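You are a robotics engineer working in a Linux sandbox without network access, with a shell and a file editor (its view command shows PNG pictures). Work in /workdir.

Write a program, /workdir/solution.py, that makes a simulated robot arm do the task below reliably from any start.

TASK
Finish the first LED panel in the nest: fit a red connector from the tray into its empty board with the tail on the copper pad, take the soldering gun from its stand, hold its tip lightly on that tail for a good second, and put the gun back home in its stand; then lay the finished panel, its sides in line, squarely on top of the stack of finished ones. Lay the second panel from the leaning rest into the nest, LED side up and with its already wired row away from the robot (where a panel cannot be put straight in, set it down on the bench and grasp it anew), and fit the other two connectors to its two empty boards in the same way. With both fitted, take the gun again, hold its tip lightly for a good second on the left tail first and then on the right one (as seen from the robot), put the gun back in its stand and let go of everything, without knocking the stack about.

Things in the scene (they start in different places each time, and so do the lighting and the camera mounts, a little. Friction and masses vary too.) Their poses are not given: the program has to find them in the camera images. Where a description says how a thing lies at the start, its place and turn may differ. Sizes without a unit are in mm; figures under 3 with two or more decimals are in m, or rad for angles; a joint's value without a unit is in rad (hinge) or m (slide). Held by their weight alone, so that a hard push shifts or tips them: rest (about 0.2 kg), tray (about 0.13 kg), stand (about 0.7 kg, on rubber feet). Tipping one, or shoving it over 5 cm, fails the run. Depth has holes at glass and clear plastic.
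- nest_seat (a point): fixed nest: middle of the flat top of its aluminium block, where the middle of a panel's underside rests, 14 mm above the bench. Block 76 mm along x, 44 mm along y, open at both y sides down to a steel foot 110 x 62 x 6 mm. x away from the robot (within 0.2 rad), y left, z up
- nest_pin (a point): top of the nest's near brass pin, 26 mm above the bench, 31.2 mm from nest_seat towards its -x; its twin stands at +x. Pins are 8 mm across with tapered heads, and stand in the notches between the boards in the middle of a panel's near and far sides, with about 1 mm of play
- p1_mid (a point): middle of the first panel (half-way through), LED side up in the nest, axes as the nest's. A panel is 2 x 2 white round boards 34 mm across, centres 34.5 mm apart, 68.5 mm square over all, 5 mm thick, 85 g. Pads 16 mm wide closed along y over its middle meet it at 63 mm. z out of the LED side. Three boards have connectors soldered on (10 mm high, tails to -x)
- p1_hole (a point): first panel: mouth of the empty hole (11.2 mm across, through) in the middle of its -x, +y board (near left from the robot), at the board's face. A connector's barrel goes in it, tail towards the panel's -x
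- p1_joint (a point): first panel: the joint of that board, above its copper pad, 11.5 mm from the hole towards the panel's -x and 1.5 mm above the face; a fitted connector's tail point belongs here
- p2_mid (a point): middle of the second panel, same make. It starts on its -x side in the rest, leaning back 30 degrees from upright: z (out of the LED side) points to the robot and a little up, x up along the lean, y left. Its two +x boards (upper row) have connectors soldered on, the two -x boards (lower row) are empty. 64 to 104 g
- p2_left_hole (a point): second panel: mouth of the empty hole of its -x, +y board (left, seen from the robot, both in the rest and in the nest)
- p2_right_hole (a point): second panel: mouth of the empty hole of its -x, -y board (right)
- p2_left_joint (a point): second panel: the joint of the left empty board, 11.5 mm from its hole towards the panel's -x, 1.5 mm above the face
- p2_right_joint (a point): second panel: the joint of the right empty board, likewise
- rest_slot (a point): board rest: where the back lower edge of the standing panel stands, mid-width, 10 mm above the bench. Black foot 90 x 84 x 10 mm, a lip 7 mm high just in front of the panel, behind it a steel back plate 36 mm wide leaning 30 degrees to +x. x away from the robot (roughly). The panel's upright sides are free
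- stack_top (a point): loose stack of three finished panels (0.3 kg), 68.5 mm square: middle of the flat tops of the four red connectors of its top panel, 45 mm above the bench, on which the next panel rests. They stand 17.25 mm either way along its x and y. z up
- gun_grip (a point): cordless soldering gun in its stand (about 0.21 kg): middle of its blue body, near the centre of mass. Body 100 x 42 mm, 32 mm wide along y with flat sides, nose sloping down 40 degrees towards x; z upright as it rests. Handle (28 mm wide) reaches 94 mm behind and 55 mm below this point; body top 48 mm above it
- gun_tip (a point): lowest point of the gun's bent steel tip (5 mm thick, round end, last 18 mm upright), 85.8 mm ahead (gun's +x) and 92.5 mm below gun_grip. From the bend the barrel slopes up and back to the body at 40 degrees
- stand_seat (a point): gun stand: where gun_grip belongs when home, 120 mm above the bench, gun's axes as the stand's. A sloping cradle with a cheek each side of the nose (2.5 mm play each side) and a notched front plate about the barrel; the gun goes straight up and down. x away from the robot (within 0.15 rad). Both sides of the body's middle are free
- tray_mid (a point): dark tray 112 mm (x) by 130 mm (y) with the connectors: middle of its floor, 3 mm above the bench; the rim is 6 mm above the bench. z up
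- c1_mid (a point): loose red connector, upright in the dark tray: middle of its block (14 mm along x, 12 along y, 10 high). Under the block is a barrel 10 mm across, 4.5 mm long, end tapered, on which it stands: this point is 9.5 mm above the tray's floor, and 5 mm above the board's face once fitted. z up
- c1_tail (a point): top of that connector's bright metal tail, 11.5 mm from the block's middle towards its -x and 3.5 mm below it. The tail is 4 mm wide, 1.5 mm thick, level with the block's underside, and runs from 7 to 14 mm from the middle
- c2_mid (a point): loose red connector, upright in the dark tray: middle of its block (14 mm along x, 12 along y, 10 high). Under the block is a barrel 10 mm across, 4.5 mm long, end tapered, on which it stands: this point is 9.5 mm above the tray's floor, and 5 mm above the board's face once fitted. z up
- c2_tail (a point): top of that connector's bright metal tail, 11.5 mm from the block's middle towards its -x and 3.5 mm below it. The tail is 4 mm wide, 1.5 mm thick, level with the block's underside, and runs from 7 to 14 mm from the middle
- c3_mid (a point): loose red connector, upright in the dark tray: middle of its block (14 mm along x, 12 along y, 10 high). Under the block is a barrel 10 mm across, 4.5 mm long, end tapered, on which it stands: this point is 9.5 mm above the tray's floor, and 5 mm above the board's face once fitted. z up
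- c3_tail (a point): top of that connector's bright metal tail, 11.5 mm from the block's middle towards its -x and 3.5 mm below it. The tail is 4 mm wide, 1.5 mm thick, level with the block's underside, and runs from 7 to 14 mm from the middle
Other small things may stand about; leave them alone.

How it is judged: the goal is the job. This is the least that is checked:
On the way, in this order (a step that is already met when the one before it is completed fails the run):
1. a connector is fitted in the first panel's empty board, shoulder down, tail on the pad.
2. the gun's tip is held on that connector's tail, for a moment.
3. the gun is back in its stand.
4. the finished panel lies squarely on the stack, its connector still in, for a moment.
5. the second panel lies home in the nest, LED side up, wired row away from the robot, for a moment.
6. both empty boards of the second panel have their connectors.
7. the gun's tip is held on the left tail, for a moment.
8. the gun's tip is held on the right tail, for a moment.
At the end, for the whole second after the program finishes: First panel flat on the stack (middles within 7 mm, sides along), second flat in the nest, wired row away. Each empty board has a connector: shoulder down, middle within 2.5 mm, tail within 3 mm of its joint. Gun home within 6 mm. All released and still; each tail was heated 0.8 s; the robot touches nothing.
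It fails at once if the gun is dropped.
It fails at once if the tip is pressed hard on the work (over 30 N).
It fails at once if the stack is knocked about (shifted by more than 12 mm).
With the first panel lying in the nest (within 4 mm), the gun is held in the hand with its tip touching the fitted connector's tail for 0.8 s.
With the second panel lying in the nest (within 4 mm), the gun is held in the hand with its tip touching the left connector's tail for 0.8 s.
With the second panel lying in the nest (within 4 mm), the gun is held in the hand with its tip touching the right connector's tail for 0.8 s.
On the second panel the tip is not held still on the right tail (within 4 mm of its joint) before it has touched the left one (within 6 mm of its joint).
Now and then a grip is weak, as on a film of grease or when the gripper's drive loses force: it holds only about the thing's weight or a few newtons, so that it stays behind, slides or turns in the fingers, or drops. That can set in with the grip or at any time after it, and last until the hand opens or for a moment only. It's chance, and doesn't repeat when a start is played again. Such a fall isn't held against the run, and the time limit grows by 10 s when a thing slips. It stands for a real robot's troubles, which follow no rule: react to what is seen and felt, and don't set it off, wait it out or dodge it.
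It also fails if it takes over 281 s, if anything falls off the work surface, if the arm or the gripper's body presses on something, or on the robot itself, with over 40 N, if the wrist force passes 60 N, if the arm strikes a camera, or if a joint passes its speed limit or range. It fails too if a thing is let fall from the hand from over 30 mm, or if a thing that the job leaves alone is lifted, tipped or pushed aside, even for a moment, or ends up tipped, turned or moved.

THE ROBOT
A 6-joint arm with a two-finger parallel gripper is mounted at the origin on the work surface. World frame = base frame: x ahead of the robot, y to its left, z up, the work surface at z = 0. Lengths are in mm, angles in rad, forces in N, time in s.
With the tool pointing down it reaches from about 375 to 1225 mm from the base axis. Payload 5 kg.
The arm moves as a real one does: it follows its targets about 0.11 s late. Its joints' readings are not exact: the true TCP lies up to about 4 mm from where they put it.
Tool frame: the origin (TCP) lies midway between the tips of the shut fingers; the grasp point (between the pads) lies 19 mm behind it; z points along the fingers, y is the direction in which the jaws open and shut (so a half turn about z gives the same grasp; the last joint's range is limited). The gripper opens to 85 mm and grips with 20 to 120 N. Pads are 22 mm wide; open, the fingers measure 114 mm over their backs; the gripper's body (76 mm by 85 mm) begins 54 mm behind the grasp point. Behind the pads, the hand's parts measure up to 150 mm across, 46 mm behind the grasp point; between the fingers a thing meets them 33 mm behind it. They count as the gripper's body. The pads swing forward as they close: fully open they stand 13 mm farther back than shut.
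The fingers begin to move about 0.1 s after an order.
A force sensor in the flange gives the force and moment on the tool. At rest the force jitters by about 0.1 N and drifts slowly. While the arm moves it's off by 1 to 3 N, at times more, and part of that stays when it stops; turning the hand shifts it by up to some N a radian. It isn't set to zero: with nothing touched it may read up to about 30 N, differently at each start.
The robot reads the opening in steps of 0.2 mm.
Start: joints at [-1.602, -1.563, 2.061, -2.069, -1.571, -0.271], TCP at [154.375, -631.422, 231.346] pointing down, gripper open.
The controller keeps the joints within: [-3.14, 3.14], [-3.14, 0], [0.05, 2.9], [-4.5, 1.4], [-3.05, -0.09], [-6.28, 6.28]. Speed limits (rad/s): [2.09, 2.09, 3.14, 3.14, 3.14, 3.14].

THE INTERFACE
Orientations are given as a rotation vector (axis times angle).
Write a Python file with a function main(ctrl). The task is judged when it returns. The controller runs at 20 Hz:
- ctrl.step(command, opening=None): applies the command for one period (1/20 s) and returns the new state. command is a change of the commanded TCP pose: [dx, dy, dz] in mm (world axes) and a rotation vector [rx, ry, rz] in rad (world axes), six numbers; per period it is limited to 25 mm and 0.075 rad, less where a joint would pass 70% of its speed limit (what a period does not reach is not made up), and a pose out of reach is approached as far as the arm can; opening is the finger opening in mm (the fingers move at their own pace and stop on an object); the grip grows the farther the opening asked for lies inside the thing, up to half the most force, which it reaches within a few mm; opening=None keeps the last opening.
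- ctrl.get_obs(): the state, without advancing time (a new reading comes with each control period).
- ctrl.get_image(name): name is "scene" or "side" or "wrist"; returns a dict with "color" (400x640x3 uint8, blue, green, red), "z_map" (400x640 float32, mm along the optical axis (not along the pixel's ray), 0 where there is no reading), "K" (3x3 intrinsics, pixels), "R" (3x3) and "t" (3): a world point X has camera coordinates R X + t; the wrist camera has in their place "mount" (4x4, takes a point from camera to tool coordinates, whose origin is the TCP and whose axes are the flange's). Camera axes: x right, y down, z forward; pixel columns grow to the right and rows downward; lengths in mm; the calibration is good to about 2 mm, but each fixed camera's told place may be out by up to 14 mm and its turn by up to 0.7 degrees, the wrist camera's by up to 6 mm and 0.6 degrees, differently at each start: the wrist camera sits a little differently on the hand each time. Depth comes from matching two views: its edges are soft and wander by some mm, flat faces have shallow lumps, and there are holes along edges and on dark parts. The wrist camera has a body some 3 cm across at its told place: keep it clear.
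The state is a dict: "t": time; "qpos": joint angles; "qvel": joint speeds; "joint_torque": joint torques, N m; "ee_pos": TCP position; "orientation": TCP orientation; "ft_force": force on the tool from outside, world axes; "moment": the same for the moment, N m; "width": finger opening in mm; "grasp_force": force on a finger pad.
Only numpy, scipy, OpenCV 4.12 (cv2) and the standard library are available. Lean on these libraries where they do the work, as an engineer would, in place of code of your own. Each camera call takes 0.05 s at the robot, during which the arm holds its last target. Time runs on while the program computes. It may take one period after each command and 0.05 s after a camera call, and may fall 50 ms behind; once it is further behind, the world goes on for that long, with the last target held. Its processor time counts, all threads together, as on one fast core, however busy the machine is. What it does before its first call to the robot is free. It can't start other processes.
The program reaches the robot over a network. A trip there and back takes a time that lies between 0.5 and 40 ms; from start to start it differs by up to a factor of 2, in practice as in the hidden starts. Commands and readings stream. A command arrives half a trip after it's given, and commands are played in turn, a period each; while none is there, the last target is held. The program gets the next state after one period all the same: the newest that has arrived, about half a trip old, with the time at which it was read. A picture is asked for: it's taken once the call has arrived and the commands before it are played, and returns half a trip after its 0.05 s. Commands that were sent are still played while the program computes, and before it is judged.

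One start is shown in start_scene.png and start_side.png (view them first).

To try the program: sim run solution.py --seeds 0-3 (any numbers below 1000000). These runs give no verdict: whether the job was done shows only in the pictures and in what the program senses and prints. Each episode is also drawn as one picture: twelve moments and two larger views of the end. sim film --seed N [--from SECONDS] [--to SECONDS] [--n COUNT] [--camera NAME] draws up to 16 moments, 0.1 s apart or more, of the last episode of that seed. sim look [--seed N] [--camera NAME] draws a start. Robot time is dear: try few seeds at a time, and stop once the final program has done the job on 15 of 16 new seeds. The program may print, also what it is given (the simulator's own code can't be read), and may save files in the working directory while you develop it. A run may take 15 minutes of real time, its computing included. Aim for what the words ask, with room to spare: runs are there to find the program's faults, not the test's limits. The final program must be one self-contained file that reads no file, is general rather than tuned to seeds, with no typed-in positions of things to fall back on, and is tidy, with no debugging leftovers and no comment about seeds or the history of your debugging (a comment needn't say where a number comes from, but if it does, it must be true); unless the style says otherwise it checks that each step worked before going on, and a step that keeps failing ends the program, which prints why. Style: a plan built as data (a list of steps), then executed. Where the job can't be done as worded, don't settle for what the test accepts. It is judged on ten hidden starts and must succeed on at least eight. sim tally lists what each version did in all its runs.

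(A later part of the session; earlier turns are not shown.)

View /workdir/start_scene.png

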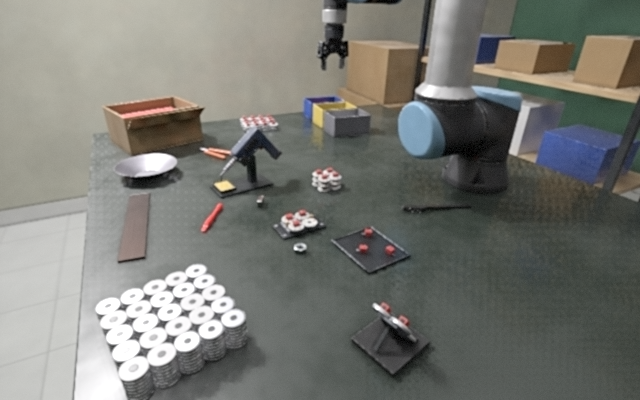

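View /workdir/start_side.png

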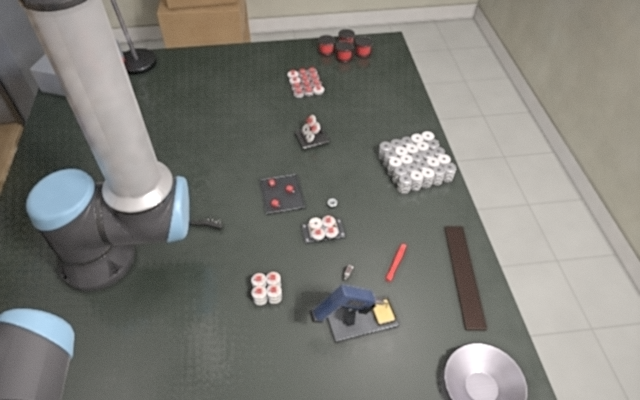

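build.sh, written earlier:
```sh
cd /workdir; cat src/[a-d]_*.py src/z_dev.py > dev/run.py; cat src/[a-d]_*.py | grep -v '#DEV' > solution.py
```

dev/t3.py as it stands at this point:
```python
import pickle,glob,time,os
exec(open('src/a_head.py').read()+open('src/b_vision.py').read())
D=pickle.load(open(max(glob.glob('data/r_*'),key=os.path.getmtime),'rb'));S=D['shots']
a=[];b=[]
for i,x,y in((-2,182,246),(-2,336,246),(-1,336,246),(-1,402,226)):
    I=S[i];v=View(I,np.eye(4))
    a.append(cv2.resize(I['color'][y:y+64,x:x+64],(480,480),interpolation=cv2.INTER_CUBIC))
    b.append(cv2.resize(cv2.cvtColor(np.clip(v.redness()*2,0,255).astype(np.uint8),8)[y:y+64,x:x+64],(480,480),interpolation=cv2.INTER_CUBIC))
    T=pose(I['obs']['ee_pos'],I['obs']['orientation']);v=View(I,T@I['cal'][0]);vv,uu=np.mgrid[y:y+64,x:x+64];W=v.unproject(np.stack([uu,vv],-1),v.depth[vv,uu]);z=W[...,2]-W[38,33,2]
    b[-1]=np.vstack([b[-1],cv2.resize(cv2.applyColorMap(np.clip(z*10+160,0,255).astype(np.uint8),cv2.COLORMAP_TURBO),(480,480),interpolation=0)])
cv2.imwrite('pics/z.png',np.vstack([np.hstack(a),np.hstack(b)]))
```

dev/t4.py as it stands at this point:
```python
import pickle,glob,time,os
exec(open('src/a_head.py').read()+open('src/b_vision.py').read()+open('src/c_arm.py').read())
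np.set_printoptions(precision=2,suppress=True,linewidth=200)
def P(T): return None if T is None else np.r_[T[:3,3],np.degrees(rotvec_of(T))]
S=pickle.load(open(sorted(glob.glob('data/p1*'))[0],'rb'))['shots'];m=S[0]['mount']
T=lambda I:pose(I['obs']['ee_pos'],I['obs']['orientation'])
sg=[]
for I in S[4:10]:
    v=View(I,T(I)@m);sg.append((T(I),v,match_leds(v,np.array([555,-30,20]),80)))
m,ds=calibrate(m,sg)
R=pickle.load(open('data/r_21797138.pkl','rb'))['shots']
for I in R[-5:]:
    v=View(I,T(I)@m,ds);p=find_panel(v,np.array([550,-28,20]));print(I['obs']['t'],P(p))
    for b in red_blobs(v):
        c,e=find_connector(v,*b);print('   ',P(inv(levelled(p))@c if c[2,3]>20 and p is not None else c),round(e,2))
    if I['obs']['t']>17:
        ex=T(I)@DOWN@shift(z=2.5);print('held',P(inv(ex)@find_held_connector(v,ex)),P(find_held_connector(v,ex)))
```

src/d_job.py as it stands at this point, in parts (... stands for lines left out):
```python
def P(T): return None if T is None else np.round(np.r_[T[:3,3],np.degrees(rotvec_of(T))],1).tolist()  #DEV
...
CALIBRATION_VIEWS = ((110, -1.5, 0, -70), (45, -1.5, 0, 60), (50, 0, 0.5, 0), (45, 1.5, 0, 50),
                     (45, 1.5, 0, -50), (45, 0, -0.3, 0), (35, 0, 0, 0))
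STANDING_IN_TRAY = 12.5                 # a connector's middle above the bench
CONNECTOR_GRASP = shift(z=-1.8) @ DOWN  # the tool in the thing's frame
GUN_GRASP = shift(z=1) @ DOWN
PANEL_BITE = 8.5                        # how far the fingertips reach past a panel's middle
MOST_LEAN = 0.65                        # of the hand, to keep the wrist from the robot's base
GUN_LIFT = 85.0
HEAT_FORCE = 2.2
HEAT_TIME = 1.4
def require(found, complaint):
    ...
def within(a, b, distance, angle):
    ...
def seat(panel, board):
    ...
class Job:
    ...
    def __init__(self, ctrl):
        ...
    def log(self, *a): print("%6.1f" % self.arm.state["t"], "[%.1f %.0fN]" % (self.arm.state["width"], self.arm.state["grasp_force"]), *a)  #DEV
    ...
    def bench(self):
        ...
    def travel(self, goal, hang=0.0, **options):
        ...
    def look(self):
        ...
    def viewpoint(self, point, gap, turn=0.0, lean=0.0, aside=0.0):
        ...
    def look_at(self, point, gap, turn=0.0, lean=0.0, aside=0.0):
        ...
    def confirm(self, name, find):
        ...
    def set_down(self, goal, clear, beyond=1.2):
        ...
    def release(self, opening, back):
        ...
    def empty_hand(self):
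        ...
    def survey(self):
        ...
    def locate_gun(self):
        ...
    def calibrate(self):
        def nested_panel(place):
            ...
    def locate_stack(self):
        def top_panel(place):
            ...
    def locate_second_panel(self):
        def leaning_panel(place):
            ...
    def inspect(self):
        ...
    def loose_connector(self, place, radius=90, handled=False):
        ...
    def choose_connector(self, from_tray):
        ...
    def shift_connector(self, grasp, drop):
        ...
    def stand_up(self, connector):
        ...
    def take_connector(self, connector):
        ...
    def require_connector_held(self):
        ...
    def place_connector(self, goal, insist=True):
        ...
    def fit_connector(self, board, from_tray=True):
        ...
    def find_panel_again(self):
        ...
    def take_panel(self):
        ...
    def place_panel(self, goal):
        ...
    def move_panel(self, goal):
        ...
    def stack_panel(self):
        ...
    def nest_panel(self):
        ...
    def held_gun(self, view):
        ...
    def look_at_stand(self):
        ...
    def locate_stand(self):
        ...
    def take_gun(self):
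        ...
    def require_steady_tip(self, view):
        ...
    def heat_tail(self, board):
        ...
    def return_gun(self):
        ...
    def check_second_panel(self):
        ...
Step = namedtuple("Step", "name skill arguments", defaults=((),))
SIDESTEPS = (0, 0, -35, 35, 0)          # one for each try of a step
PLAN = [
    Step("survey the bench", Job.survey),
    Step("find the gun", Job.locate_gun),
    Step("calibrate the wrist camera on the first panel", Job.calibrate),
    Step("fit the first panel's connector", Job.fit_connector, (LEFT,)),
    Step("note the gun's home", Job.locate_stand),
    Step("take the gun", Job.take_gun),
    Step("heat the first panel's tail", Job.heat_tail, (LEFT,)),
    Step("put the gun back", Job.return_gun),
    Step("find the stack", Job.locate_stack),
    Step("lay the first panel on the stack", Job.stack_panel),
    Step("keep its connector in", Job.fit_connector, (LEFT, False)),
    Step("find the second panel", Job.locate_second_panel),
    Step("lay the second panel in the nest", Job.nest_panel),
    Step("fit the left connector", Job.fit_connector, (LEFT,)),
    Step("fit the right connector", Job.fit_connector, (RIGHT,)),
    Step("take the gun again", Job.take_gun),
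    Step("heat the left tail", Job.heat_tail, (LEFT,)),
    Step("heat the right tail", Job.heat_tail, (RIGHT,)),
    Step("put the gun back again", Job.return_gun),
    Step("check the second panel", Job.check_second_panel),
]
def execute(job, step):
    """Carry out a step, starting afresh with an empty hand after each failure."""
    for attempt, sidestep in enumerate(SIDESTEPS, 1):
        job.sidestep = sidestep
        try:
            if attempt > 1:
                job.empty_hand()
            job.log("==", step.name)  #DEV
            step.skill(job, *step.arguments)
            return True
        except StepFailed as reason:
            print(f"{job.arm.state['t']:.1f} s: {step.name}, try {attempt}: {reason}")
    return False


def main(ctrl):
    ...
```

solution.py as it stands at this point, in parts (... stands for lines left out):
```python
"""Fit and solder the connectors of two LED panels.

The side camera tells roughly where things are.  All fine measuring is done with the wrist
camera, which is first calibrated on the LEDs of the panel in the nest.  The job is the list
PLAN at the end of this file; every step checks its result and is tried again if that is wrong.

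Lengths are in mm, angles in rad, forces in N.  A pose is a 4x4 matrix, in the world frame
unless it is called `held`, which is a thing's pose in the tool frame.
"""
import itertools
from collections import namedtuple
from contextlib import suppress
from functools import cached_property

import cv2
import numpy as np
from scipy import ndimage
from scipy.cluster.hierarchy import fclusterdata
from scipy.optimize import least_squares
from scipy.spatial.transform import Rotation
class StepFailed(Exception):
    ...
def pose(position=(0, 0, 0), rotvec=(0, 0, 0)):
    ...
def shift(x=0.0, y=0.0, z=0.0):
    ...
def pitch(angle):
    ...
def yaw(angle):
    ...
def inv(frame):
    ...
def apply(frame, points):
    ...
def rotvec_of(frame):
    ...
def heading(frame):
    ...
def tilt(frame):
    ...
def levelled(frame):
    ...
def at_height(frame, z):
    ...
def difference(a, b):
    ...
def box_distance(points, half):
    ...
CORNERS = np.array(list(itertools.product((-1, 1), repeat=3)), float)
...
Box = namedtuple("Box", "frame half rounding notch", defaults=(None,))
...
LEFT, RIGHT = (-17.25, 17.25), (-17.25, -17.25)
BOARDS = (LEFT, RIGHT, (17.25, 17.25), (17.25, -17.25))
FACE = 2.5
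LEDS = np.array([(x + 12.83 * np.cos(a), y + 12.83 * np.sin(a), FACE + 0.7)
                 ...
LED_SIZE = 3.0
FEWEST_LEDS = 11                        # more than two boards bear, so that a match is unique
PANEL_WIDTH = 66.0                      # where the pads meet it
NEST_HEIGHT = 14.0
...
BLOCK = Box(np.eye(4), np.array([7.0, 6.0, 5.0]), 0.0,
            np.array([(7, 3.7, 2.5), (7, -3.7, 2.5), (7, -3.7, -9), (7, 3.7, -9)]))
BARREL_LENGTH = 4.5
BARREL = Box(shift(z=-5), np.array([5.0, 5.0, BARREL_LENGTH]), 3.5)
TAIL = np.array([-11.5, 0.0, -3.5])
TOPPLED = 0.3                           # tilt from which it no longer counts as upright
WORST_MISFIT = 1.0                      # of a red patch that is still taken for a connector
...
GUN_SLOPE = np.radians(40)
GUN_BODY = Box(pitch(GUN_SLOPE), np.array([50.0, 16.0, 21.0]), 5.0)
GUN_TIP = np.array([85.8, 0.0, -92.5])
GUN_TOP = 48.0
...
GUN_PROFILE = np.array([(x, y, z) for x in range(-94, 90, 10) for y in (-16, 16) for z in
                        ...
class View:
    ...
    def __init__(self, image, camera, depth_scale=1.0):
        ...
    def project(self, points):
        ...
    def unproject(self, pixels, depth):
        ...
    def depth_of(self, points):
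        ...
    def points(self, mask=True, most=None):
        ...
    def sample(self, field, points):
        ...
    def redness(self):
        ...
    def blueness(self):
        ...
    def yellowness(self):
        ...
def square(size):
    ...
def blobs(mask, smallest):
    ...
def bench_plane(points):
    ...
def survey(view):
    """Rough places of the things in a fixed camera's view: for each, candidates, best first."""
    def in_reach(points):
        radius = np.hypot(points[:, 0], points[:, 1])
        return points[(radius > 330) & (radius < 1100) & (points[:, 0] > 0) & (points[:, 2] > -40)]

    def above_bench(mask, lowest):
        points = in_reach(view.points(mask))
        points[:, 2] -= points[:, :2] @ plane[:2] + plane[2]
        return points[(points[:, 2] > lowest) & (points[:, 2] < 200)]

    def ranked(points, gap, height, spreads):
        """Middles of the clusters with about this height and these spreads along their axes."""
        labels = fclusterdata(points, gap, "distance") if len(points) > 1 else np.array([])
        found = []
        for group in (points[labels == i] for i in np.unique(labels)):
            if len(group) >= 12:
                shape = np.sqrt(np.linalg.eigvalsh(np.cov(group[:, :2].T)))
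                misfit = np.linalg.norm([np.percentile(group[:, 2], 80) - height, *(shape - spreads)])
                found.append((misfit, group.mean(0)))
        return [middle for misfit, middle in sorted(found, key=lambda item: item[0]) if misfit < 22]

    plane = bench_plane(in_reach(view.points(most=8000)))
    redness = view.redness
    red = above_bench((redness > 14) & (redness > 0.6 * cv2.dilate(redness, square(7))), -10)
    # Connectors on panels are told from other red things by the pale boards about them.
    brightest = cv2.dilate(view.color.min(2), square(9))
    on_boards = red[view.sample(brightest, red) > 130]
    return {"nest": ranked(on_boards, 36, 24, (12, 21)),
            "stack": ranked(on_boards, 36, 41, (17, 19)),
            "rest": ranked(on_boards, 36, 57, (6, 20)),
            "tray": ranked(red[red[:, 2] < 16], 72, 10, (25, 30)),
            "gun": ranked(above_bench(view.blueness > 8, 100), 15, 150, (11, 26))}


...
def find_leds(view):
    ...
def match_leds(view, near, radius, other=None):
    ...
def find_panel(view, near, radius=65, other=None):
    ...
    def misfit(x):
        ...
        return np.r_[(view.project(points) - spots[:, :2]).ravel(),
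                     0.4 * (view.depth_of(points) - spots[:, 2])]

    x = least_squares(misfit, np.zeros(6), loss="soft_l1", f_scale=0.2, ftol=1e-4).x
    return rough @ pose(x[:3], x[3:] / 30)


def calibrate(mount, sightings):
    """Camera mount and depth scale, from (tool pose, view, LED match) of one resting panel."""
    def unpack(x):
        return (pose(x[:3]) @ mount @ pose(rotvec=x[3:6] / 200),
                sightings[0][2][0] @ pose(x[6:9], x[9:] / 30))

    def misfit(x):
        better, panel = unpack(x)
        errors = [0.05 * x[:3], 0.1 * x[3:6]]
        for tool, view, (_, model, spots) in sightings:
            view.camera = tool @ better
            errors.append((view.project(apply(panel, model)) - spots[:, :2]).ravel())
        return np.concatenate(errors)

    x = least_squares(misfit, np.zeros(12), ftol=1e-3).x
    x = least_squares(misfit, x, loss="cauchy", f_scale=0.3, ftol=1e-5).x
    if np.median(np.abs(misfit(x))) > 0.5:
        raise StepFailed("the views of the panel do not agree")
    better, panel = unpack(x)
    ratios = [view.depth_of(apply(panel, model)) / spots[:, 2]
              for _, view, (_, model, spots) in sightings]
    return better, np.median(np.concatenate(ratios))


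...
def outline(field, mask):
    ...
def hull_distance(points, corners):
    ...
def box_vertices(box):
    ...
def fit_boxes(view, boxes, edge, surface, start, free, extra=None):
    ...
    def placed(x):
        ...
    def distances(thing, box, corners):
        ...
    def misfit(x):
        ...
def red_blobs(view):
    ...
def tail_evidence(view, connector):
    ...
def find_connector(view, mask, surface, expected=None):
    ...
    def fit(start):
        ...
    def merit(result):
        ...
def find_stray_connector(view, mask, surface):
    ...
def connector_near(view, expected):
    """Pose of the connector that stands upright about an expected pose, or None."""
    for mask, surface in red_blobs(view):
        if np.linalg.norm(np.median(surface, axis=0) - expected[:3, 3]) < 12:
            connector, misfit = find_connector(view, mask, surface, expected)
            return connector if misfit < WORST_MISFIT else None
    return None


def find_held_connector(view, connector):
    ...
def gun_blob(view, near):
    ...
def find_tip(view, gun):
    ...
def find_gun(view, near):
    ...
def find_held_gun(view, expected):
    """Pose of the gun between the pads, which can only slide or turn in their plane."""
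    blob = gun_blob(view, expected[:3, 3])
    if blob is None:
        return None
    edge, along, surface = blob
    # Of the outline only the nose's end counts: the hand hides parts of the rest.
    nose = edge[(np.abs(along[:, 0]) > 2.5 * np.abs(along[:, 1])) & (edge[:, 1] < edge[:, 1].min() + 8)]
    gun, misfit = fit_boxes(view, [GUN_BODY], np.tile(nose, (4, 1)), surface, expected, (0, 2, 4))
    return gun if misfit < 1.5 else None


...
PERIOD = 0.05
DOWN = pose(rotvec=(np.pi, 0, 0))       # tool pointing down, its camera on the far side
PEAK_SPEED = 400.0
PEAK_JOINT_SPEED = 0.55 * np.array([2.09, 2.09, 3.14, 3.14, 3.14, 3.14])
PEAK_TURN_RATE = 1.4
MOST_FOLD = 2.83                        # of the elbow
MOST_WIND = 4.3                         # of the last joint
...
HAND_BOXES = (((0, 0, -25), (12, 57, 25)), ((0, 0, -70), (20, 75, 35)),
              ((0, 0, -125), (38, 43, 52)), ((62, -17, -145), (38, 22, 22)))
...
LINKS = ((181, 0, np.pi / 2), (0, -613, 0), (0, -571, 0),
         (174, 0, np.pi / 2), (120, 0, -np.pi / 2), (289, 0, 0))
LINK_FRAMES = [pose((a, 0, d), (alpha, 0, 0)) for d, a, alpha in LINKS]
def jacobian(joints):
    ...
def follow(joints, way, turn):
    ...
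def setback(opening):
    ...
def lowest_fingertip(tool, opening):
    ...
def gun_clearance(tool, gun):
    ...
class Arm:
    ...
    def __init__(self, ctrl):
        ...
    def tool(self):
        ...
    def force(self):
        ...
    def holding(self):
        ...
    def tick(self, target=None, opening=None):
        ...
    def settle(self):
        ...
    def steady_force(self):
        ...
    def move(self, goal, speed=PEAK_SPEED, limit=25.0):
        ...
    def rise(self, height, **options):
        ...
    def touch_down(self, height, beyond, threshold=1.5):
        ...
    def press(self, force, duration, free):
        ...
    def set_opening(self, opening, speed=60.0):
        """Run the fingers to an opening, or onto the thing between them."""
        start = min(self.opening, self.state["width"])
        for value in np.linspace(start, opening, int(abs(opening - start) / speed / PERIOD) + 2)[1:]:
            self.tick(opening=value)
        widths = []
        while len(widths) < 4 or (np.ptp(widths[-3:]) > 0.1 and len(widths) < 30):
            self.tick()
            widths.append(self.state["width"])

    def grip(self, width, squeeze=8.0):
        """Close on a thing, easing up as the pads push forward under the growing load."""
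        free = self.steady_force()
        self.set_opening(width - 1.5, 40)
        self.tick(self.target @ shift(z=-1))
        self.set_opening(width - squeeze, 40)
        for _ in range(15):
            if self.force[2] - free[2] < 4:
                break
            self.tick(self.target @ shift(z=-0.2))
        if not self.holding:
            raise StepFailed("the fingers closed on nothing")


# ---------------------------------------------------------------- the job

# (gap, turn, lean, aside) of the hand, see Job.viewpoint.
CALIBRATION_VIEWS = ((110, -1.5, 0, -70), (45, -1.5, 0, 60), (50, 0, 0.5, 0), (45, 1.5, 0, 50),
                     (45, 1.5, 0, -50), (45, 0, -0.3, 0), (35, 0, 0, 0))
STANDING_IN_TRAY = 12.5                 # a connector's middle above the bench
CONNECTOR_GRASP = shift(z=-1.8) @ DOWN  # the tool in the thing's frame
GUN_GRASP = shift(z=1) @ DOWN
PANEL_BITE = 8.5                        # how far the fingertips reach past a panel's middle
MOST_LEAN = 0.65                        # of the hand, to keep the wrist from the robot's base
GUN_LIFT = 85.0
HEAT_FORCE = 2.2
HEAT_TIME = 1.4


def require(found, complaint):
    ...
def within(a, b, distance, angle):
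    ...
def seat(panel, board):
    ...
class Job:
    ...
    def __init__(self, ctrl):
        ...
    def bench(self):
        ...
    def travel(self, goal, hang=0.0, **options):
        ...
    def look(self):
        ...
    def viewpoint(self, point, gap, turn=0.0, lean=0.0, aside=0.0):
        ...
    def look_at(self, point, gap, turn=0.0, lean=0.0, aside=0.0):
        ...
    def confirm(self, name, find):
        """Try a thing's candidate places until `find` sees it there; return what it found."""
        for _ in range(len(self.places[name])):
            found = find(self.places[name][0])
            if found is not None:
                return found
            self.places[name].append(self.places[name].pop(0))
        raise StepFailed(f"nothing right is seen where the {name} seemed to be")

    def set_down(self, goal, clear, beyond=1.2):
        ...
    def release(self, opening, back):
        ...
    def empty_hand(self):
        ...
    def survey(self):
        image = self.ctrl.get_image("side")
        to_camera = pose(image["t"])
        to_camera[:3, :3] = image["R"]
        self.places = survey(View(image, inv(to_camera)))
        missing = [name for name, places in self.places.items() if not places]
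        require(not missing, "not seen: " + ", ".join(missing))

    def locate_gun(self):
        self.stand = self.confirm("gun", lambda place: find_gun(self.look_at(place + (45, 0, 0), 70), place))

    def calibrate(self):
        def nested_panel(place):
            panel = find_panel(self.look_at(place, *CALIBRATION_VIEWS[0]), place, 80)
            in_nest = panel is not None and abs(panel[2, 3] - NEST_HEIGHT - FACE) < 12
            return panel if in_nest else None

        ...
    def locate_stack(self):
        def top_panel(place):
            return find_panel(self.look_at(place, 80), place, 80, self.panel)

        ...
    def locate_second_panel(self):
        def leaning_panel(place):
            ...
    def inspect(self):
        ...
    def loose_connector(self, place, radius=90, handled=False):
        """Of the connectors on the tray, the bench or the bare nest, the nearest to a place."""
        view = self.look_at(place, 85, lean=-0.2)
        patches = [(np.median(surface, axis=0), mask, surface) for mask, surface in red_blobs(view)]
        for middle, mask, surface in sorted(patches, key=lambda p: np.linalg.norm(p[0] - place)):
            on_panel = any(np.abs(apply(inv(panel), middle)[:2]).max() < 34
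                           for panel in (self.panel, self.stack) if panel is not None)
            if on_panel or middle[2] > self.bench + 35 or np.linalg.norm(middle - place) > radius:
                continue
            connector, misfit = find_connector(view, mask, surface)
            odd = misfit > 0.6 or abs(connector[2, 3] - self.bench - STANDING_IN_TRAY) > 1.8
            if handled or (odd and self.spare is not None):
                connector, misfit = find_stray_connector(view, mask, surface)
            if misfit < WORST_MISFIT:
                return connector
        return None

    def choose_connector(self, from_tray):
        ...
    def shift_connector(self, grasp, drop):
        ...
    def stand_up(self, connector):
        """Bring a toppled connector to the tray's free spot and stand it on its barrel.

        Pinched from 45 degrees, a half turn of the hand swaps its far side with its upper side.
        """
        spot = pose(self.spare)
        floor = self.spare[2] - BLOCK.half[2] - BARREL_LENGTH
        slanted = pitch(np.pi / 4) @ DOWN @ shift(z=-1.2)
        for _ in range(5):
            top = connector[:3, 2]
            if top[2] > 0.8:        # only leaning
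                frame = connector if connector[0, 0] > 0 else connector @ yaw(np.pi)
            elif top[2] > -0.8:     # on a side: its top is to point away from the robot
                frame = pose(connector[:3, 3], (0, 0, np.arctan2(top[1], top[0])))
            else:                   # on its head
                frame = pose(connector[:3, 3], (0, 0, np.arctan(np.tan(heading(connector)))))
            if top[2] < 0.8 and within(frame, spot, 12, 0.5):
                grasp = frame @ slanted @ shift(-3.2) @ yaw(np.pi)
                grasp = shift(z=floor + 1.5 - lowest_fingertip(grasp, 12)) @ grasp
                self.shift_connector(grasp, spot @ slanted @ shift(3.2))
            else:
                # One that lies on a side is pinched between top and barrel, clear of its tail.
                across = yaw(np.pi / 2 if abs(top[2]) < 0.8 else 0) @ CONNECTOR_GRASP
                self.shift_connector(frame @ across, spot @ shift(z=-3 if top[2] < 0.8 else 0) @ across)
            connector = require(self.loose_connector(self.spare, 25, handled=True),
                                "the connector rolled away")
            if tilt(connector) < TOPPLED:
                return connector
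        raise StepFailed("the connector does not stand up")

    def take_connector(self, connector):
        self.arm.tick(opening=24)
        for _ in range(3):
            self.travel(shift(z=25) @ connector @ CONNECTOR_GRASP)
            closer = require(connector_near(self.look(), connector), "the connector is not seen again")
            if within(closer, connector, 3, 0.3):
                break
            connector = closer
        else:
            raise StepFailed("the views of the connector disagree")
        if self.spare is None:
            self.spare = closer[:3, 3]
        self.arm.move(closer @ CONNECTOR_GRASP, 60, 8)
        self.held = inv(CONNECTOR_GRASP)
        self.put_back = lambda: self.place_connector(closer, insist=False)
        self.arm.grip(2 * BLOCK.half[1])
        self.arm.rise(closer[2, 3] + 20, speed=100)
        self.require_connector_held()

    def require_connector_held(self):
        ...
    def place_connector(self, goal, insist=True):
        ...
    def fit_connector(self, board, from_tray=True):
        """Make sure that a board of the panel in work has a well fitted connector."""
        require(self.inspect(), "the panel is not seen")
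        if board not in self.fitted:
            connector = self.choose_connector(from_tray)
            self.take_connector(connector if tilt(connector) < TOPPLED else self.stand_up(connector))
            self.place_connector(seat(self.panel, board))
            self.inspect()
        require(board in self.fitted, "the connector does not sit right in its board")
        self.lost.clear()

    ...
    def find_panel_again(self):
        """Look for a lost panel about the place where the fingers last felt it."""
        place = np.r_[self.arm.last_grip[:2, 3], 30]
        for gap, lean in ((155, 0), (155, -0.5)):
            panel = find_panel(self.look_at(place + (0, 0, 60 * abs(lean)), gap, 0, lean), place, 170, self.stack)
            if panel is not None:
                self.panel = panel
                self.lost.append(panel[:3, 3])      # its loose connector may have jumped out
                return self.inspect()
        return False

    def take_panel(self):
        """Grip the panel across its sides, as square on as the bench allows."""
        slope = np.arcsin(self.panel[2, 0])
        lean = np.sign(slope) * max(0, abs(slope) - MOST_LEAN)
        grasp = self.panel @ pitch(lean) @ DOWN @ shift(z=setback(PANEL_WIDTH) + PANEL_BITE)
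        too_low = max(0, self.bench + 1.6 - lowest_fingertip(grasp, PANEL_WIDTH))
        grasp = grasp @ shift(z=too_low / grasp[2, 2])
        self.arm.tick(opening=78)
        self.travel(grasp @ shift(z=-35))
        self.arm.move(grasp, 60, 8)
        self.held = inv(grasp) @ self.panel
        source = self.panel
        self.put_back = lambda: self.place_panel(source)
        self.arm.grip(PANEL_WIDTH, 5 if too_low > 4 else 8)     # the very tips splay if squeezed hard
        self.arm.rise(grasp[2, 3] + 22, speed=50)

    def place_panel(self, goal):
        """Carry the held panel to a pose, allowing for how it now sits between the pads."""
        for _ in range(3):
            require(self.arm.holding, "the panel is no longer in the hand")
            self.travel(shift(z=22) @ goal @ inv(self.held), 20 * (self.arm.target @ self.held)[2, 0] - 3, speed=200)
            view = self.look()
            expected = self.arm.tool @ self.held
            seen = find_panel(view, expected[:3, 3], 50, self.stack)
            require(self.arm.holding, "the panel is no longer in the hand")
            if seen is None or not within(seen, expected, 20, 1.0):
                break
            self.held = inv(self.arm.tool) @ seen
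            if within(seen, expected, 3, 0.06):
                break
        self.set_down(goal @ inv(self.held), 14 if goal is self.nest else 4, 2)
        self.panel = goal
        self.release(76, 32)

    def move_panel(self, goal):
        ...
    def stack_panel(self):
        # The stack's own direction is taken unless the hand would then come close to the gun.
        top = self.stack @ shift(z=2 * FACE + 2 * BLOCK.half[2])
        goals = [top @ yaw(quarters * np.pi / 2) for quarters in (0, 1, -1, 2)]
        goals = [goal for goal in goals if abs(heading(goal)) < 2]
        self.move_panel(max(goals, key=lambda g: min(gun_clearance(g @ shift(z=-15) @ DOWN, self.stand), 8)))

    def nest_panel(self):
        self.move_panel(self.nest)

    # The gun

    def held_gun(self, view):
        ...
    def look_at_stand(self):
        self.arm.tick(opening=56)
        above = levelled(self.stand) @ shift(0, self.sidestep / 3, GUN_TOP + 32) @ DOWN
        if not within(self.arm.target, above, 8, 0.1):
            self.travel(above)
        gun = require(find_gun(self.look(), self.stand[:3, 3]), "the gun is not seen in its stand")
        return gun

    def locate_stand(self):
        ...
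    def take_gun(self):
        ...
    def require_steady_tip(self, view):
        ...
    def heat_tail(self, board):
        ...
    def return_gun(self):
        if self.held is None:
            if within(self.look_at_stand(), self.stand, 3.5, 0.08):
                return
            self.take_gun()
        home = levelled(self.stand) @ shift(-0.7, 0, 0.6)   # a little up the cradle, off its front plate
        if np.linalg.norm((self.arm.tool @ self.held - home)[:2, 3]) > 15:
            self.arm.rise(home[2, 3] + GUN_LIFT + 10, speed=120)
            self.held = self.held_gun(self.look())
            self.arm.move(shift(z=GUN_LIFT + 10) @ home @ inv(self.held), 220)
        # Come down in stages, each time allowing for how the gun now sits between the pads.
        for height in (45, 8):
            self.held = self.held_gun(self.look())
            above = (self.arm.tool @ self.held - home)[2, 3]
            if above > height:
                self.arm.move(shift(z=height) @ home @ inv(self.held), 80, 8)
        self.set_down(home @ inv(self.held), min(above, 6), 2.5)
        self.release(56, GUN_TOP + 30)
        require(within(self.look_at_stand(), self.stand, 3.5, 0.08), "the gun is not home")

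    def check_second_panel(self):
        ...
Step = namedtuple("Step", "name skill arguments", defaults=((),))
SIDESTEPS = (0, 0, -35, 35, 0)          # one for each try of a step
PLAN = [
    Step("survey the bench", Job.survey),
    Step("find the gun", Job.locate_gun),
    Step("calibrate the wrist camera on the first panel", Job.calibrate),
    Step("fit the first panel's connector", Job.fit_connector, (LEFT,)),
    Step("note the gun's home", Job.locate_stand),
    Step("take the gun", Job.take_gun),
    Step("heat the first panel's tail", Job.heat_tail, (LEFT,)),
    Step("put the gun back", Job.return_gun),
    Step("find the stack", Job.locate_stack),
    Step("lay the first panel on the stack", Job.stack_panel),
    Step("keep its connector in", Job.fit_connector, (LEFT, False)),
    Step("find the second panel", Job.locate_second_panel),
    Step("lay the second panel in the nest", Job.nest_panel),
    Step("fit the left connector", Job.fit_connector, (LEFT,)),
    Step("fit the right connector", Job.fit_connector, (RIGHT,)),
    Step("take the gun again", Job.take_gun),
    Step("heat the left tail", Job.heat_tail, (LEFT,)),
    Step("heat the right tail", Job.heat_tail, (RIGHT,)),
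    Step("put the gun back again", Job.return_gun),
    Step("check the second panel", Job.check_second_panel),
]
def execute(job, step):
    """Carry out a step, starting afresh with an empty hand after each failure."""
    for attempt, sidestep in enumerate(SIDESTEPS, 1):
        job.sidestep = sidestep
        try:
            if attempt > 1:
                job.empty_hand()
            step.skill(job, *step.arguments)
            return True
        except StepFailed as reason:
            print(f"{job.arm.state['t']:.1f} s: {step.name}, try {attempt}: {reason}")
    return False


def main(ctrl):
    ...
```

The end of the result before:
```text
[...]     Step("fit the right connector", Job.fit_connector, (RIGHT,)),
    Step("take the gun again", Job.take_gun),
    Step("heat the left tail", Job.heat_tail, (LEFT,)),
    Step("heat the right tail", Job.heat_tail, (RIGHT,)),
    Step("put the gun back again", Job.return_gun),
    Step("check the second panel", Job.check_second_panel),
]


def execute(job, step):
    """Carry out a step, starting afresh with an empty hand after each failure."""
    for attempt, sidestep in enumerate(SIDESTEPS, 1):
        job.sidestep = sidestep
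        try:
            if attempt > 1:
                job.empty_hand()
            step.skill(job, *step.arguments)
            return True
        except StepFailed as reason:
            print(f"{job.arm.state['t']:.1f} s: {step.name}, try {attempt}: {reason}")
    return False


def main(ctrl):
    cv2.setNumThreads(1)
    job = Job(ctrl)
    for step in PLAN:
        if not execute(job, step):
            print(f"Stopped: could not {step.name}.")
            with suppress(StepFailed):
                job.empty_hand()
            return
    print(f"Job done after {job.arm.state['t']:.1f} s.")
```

```bash
cd /workdir; python3 - <<'E'
exec(open('dev/ed.py').read())
sub('src/b_vision.py',
('''"""Rough places of the things in a fixed camera's view: for each, candidates, best first."""''','''"""Rough places of the things in a fixed camera's view: by name, a list of (misfit, place)."""'''),
('''"""Middles of the clusters with about this height and these spreads along their axes."""''','''"""The clusters with about this height and these spreads along their axes."""'''),
("ranked(","candidates("),
(("                misfit = np.linalg.norm([np.percentile","    plane = bench_plane(in_reach"),'''                top = np.percentile(group[:, 2], 80)
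                found.append((np.linalg.norm([top - height, *(shape - spreads)]), group.mean(0)))
        return [(misfit, middle) for misfit, middle in found if misfit < 22]

'''),
("    nose = edge[(np.abs(along[:, 0]) > 2.5 * np.abs(along[:, 1])) & (edge","    crosswise = np.abs(along[:, 0]) > 2.5 * np.abs(along[:, 1])\n    nose = edge[crosswise & (edge"))
sub('src/c_arm.py',("        for value in np.linspace(start, opening, int(abs(opening - start) / speed / PERIOD) + 2)[1:]:","        periods = int(abs(opening - start) / speed / PERIOD) + 1\n        for value in np.linspace(start, opening, periods + 1)[1:]:"))
sub('src/a_head.py',("The side camera tells roughly","The fixed cameras tell roughly"))
sub('src/d_job.py',
(('        image = self.ctrl.get_image("side")','    def calibrate'),'''        found = defaultdict(list)
        for camera, handicap in (("side", 0), ("scene", 8)):    # the scene camera looks flatter
            image = self.ctrl.get_image(camera)
            to_camera = pose(image["t"])
            to_camera[:3, :3] = image["R"]
            for name, candidates in survey(View(image, inv(to_camera))).items():
                found[name] += [(misfit + handicap, *place) for misfit, place in candidates]
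        require(bool(found["nest"]), "the nest is not seen")
        nest = np.array(min(found["nest"])[1:])
        for name, candidates in found.items():
            places = [np.array(candidate[1:]) for candidate in sorted(candidates)]
            self.places[name] = [p for p in places if np.linalg.norm(p - nest) < WORK_RADIUS][:3]
            require(bool(self.places[name]), f"the {name} is not seen")

    def locate_gun(self):
        def resting_gun(place):
            return find_gun(self.look_at(place + (45, 0, 0), 70), place)

        self.stand = self.confirm("gun", resting_gun)
        self.log("gun", P(self.stand))  #DEV

'''),
("STANDING_IN_TRAY = ","WORK_RADIUS = 560.0                     # look-alikes farther from the nest are ignored\nSTANDING_IN_TRAY = "),
("            if found is not None:\n                return found","            if found is not None:\n                del self.places[name][1:]\n                return found"),
("            return find_panel(self.look_at(place, 80), place, 80, self.panel)\n","            panel = find_panel(self.look_at(place, 80), place, 80, self.panel)\n            return panel if panel is not None and tilt(panel) < 0.1 else None\n"),
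(("            odd = misfit > 0.6","            if misfit < WORST"),'''            off_tray = abs(connector[2, 3] - self.bench - STANDING_IN_TRAY) > 2
            if self.spare is None and off_tray:     # nothing was handled yet: not one of ours
                continue
            if handled or (self.spare is not None and (off_tray or misfit > 0.6)):
                connector, misfit = find_stray_connector(view, mask, surface)
'''),
("                self.shift_connector(frame @ across, spot @ shift(z=-3 if top[2] < 0.8 else 0) @ across)","                lower = 3 if top[2] < 0.8 else 0\n                self.shift_connector(frame @ across, spot @ shift(z=-lower) @ across)"),
('connector), "the connector is not seen again")','connector), "the connector is not seen")'),
("            self.take_connector(connector if tilt(connector) < TOPPLED else self.stand_up(connector))","            if tilt(connector) > TOPPLED:\n                connector = self.stand_up(connector)\n            self.take_connector(connector)"),
(("        for gap, lean in ((155, 0)","            if panel is not None:\n                self.panel = panel"),'''        for raised, lean in ((0, 0), (30, -0.5)):
            view = self.look_at(place + (0, 0, raised), 155, 0, lean)
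            panel = find_panel(view, place, 170, self.stack)
'''),
("        self.arm.grip(PANEL_WIDTH, 5 if too_low > 4 else 8)     # the very tips splay if squeezed hard","        self.arm.grip(PANEL_WIDTH, 5 if too_low > 4 else 8)     # gripped hard, the tips splay"),
("            self.travel(shift(z=22) @ goal @ inv(self.held), 20 * (self.arm.target @ self.held)[2, 0] - 3, speed=200)","            hang = 18 * np.sin(tilt(self.arm.target @ self.held))\n            self.travel(shift(z=22) @ goal @ inv(self.held), hang, speed=200)"),
(("        # The stack's own direction","    def nest_panel"),'''        """Lay the panel on the stack: the same way round, unless the gun leaves no room."""
        def room(goal):
            return min(gun_clearance(goal @ PANEL_GRASP, self.stand), 8)

        top = self.stack @ shift(z=2 * FACE + 2 * BLOCK.half[2])
        goals = [top @ yaw(quarters * np.pi / 2) for quarters in (0, 1, -1, 2)]
        self.log("clearance", [round(gun_clearance(g @ PANEL_GRASP, self.stand)) for g in goals])  #DEV
        self.move_panel(max((goal for goal in goals if abs(heading(goal)) < 2.2), key=room))

'''),
("PANEL_BITE = 8.5                        # how far the fingertips reach past a panel's middle","PANEL_GRASP = DOWN @ shift(z=setback(PANEL_WIDTH) + 8.5)"),
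("pitch(lean) @ DOWN @ shift(z=setback(PANEL_WIDTH) + PANEL_BITE)","pitch(lean) @ PANEL_GRASP"),
("        home = levelled(self.stand) @ shift(-0.7, 0, 0.6)   # a little up the cradle, off its front plate","        home = levelled(self.stand) @ shift(-0.7, 0, 0.6)   # up the cradle, off its front plate"),
("home @ inv(self.held), 80, 8)","home @ inv(self.held), 40 + height, 8)"),
('''        gun = require(find_gun(self.look(), self.stand[:3, 3]), "the gun is not seen in its stand")
        self.log("gun", P(gun))  #DEV
        return gun
''','''        return require(find_gun(self.look(), self.stand[:3, 3]), "the gun is not seen in its stand")
'''),
('''            job.log("==", step.name)  #DEV
            step.skill(job, *step.arguments)
''','''            step.skill(job, *step.arguments)
            print(f"{job.arm.state['t']:.1f} s: {step.name}: done")
'''),
)
sub('src/a_head.py',("import namedtuple","import defaultdict, namedtuple"))
E
sh build.sh; awk 'length>100{print FNR": "$0}' solution.py; grep -n "log(\|P(\|DEV\|DBG" solution.py; cat > dev/t16.py <<'E'
import pickle,glob,sys,time
sys.path.insert(0,'.');from solution import *
for f in sorted(glob.glob('data/p0*')):
    D=pickle.load(open(f,'rb'))
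    class C:
        get_obs=lambda s:D['obs']
        get_image=lambda s,n:D[n]
    j=Job(C());t=time.time();j.survey();print(round(time.time()-t,1),{n[0]:[tuple(int(a) for a in c[:2]) for c in v[:2]] for n,v in j.places.items()})
E
python3 dev/t16.py
```

```text
0.2 {'n': [(575, -18), (578, -16)], 's': [(481, -213), (487, -209)], 'r': [(620, 332), (618, 324)], 't': [(483, 212), (483, 213)], 'g': [(582, -333), (604, -309)]}
0.1 {'n': [(541, -20), (540, -40)], 's': [(413, -175), (407, -189)], 'r': [(544, 375), (543, 352)], 't': [(503, 142), (497, 129)], 'g': [(524, -304), (527, -301)]}
0.1 {'n': [(566, -39), (544, -54)], 's': [(507, -186), (486, -193)], 'r': [(641, 303), (623, 293)], 't': [(495, 160), (479, 147)], 'g': [(571, -305), (564, -295)]}
0.2 {'n': [(577, -6), (569, -5)], 's': [(466, -107), (577, -6)], 'r': [(582, 332), (572, 337)], 't': [(421, 197), (410, 200)], 'g': [(574, -243), (585, -221)]}
0.1 {'n': [(578, 32), (589, 20)], 's': [(474, -147), (485, -161)], 'r': [(625, 349), (632, 338)], 't': [(434, 188), (438, 175)], 'g': [(566, -270), (591, -263)]}
0.1 {'n': [(583, -34), (584, -54)], 's': [(468, -188), (583, -34)], 'r': [(582, 338), (585, 322)], 't': [(435, 194), (441, 176)], 'g': [(575, -286)]}
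0.1 {'n': [(576, -53), (578, -64)], 's': [(444, -176), (448, -190)], 'r': [(659, 274), (656, 262)], 't': [(525, 138), (526, 116)], 'g': [(575, -338), (595, -324)]}
0.3 {'n': [(567, 16), (564, 6)], 's': [(511, -155), (501, -164)], 'r': [(594, 321), (592, 308)], 't': [(453, 191), (448, 171)], 'g': [(552, -297), (530, -280)]}
0.1 {'n': [(587, -37), (589, -37)], 's': [(471, -192), (476, -194)], 'r': [(582, 378), (592, 366)], 't': [(448, 127), (447, 108)], 'g': [(558, -288), (573, -280)]}
0.1 {'n': [(547, -16), (552, -13)], 's': [(471, -205), (547, -16)], 'r': [(528, 334), (531, 331)], 't': [(468, 151), (472, 151)], 'g': [(571, -340)]}
0.1 {'n': [(560, -26), (556, -42)], 's': [(431, -220), (560, -26)], 'r': [(596, 358), (589, 346)], 't': [(480, 172), (475, 159)], 'g': [(601, -316), (606, -305)]}
0.1 {'n': [(565, 38), (569, 24)], 's': [(477, -84), (565, 38)], 'r': [(586, 399), (585, 384)], 't': [(427, 231), (433, 204)], 'g': [(498, -208), (552, -196)]}
0.2 {'n': [(522, -14), (530, -25)], 's': [(470, -191), (462, -210)], 'r': [(578, 330), (470, -191)], 't': [(502, 181), (643, -533)], 'g': [(545, -295)]}
0.1 {'n': [(567, 23), (567, 23)], 's': [(423, -179), (420, -174)], 'r': [(549, 346), (539, 333)], 't': [(538, 191), (537, 190)], 'g': [(540, -260), (552, -235)]}
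0.2 {'n': [(583, -66), (580, -64)], 's': [(426, -164), (423, -161)], 'r': [(630, 298), (630, 301)], 't': [(498, 132), (499, 133)], 'g': [(570, -313)]}
0.1 {'n': [(552, 14), (557, 20)], 's': [(423, -208), (552, 14)], 'r': [(576, 403), (423, -208)], 't': [(490, 223), (484, 214)], 'g': [(536, -261)]}
```

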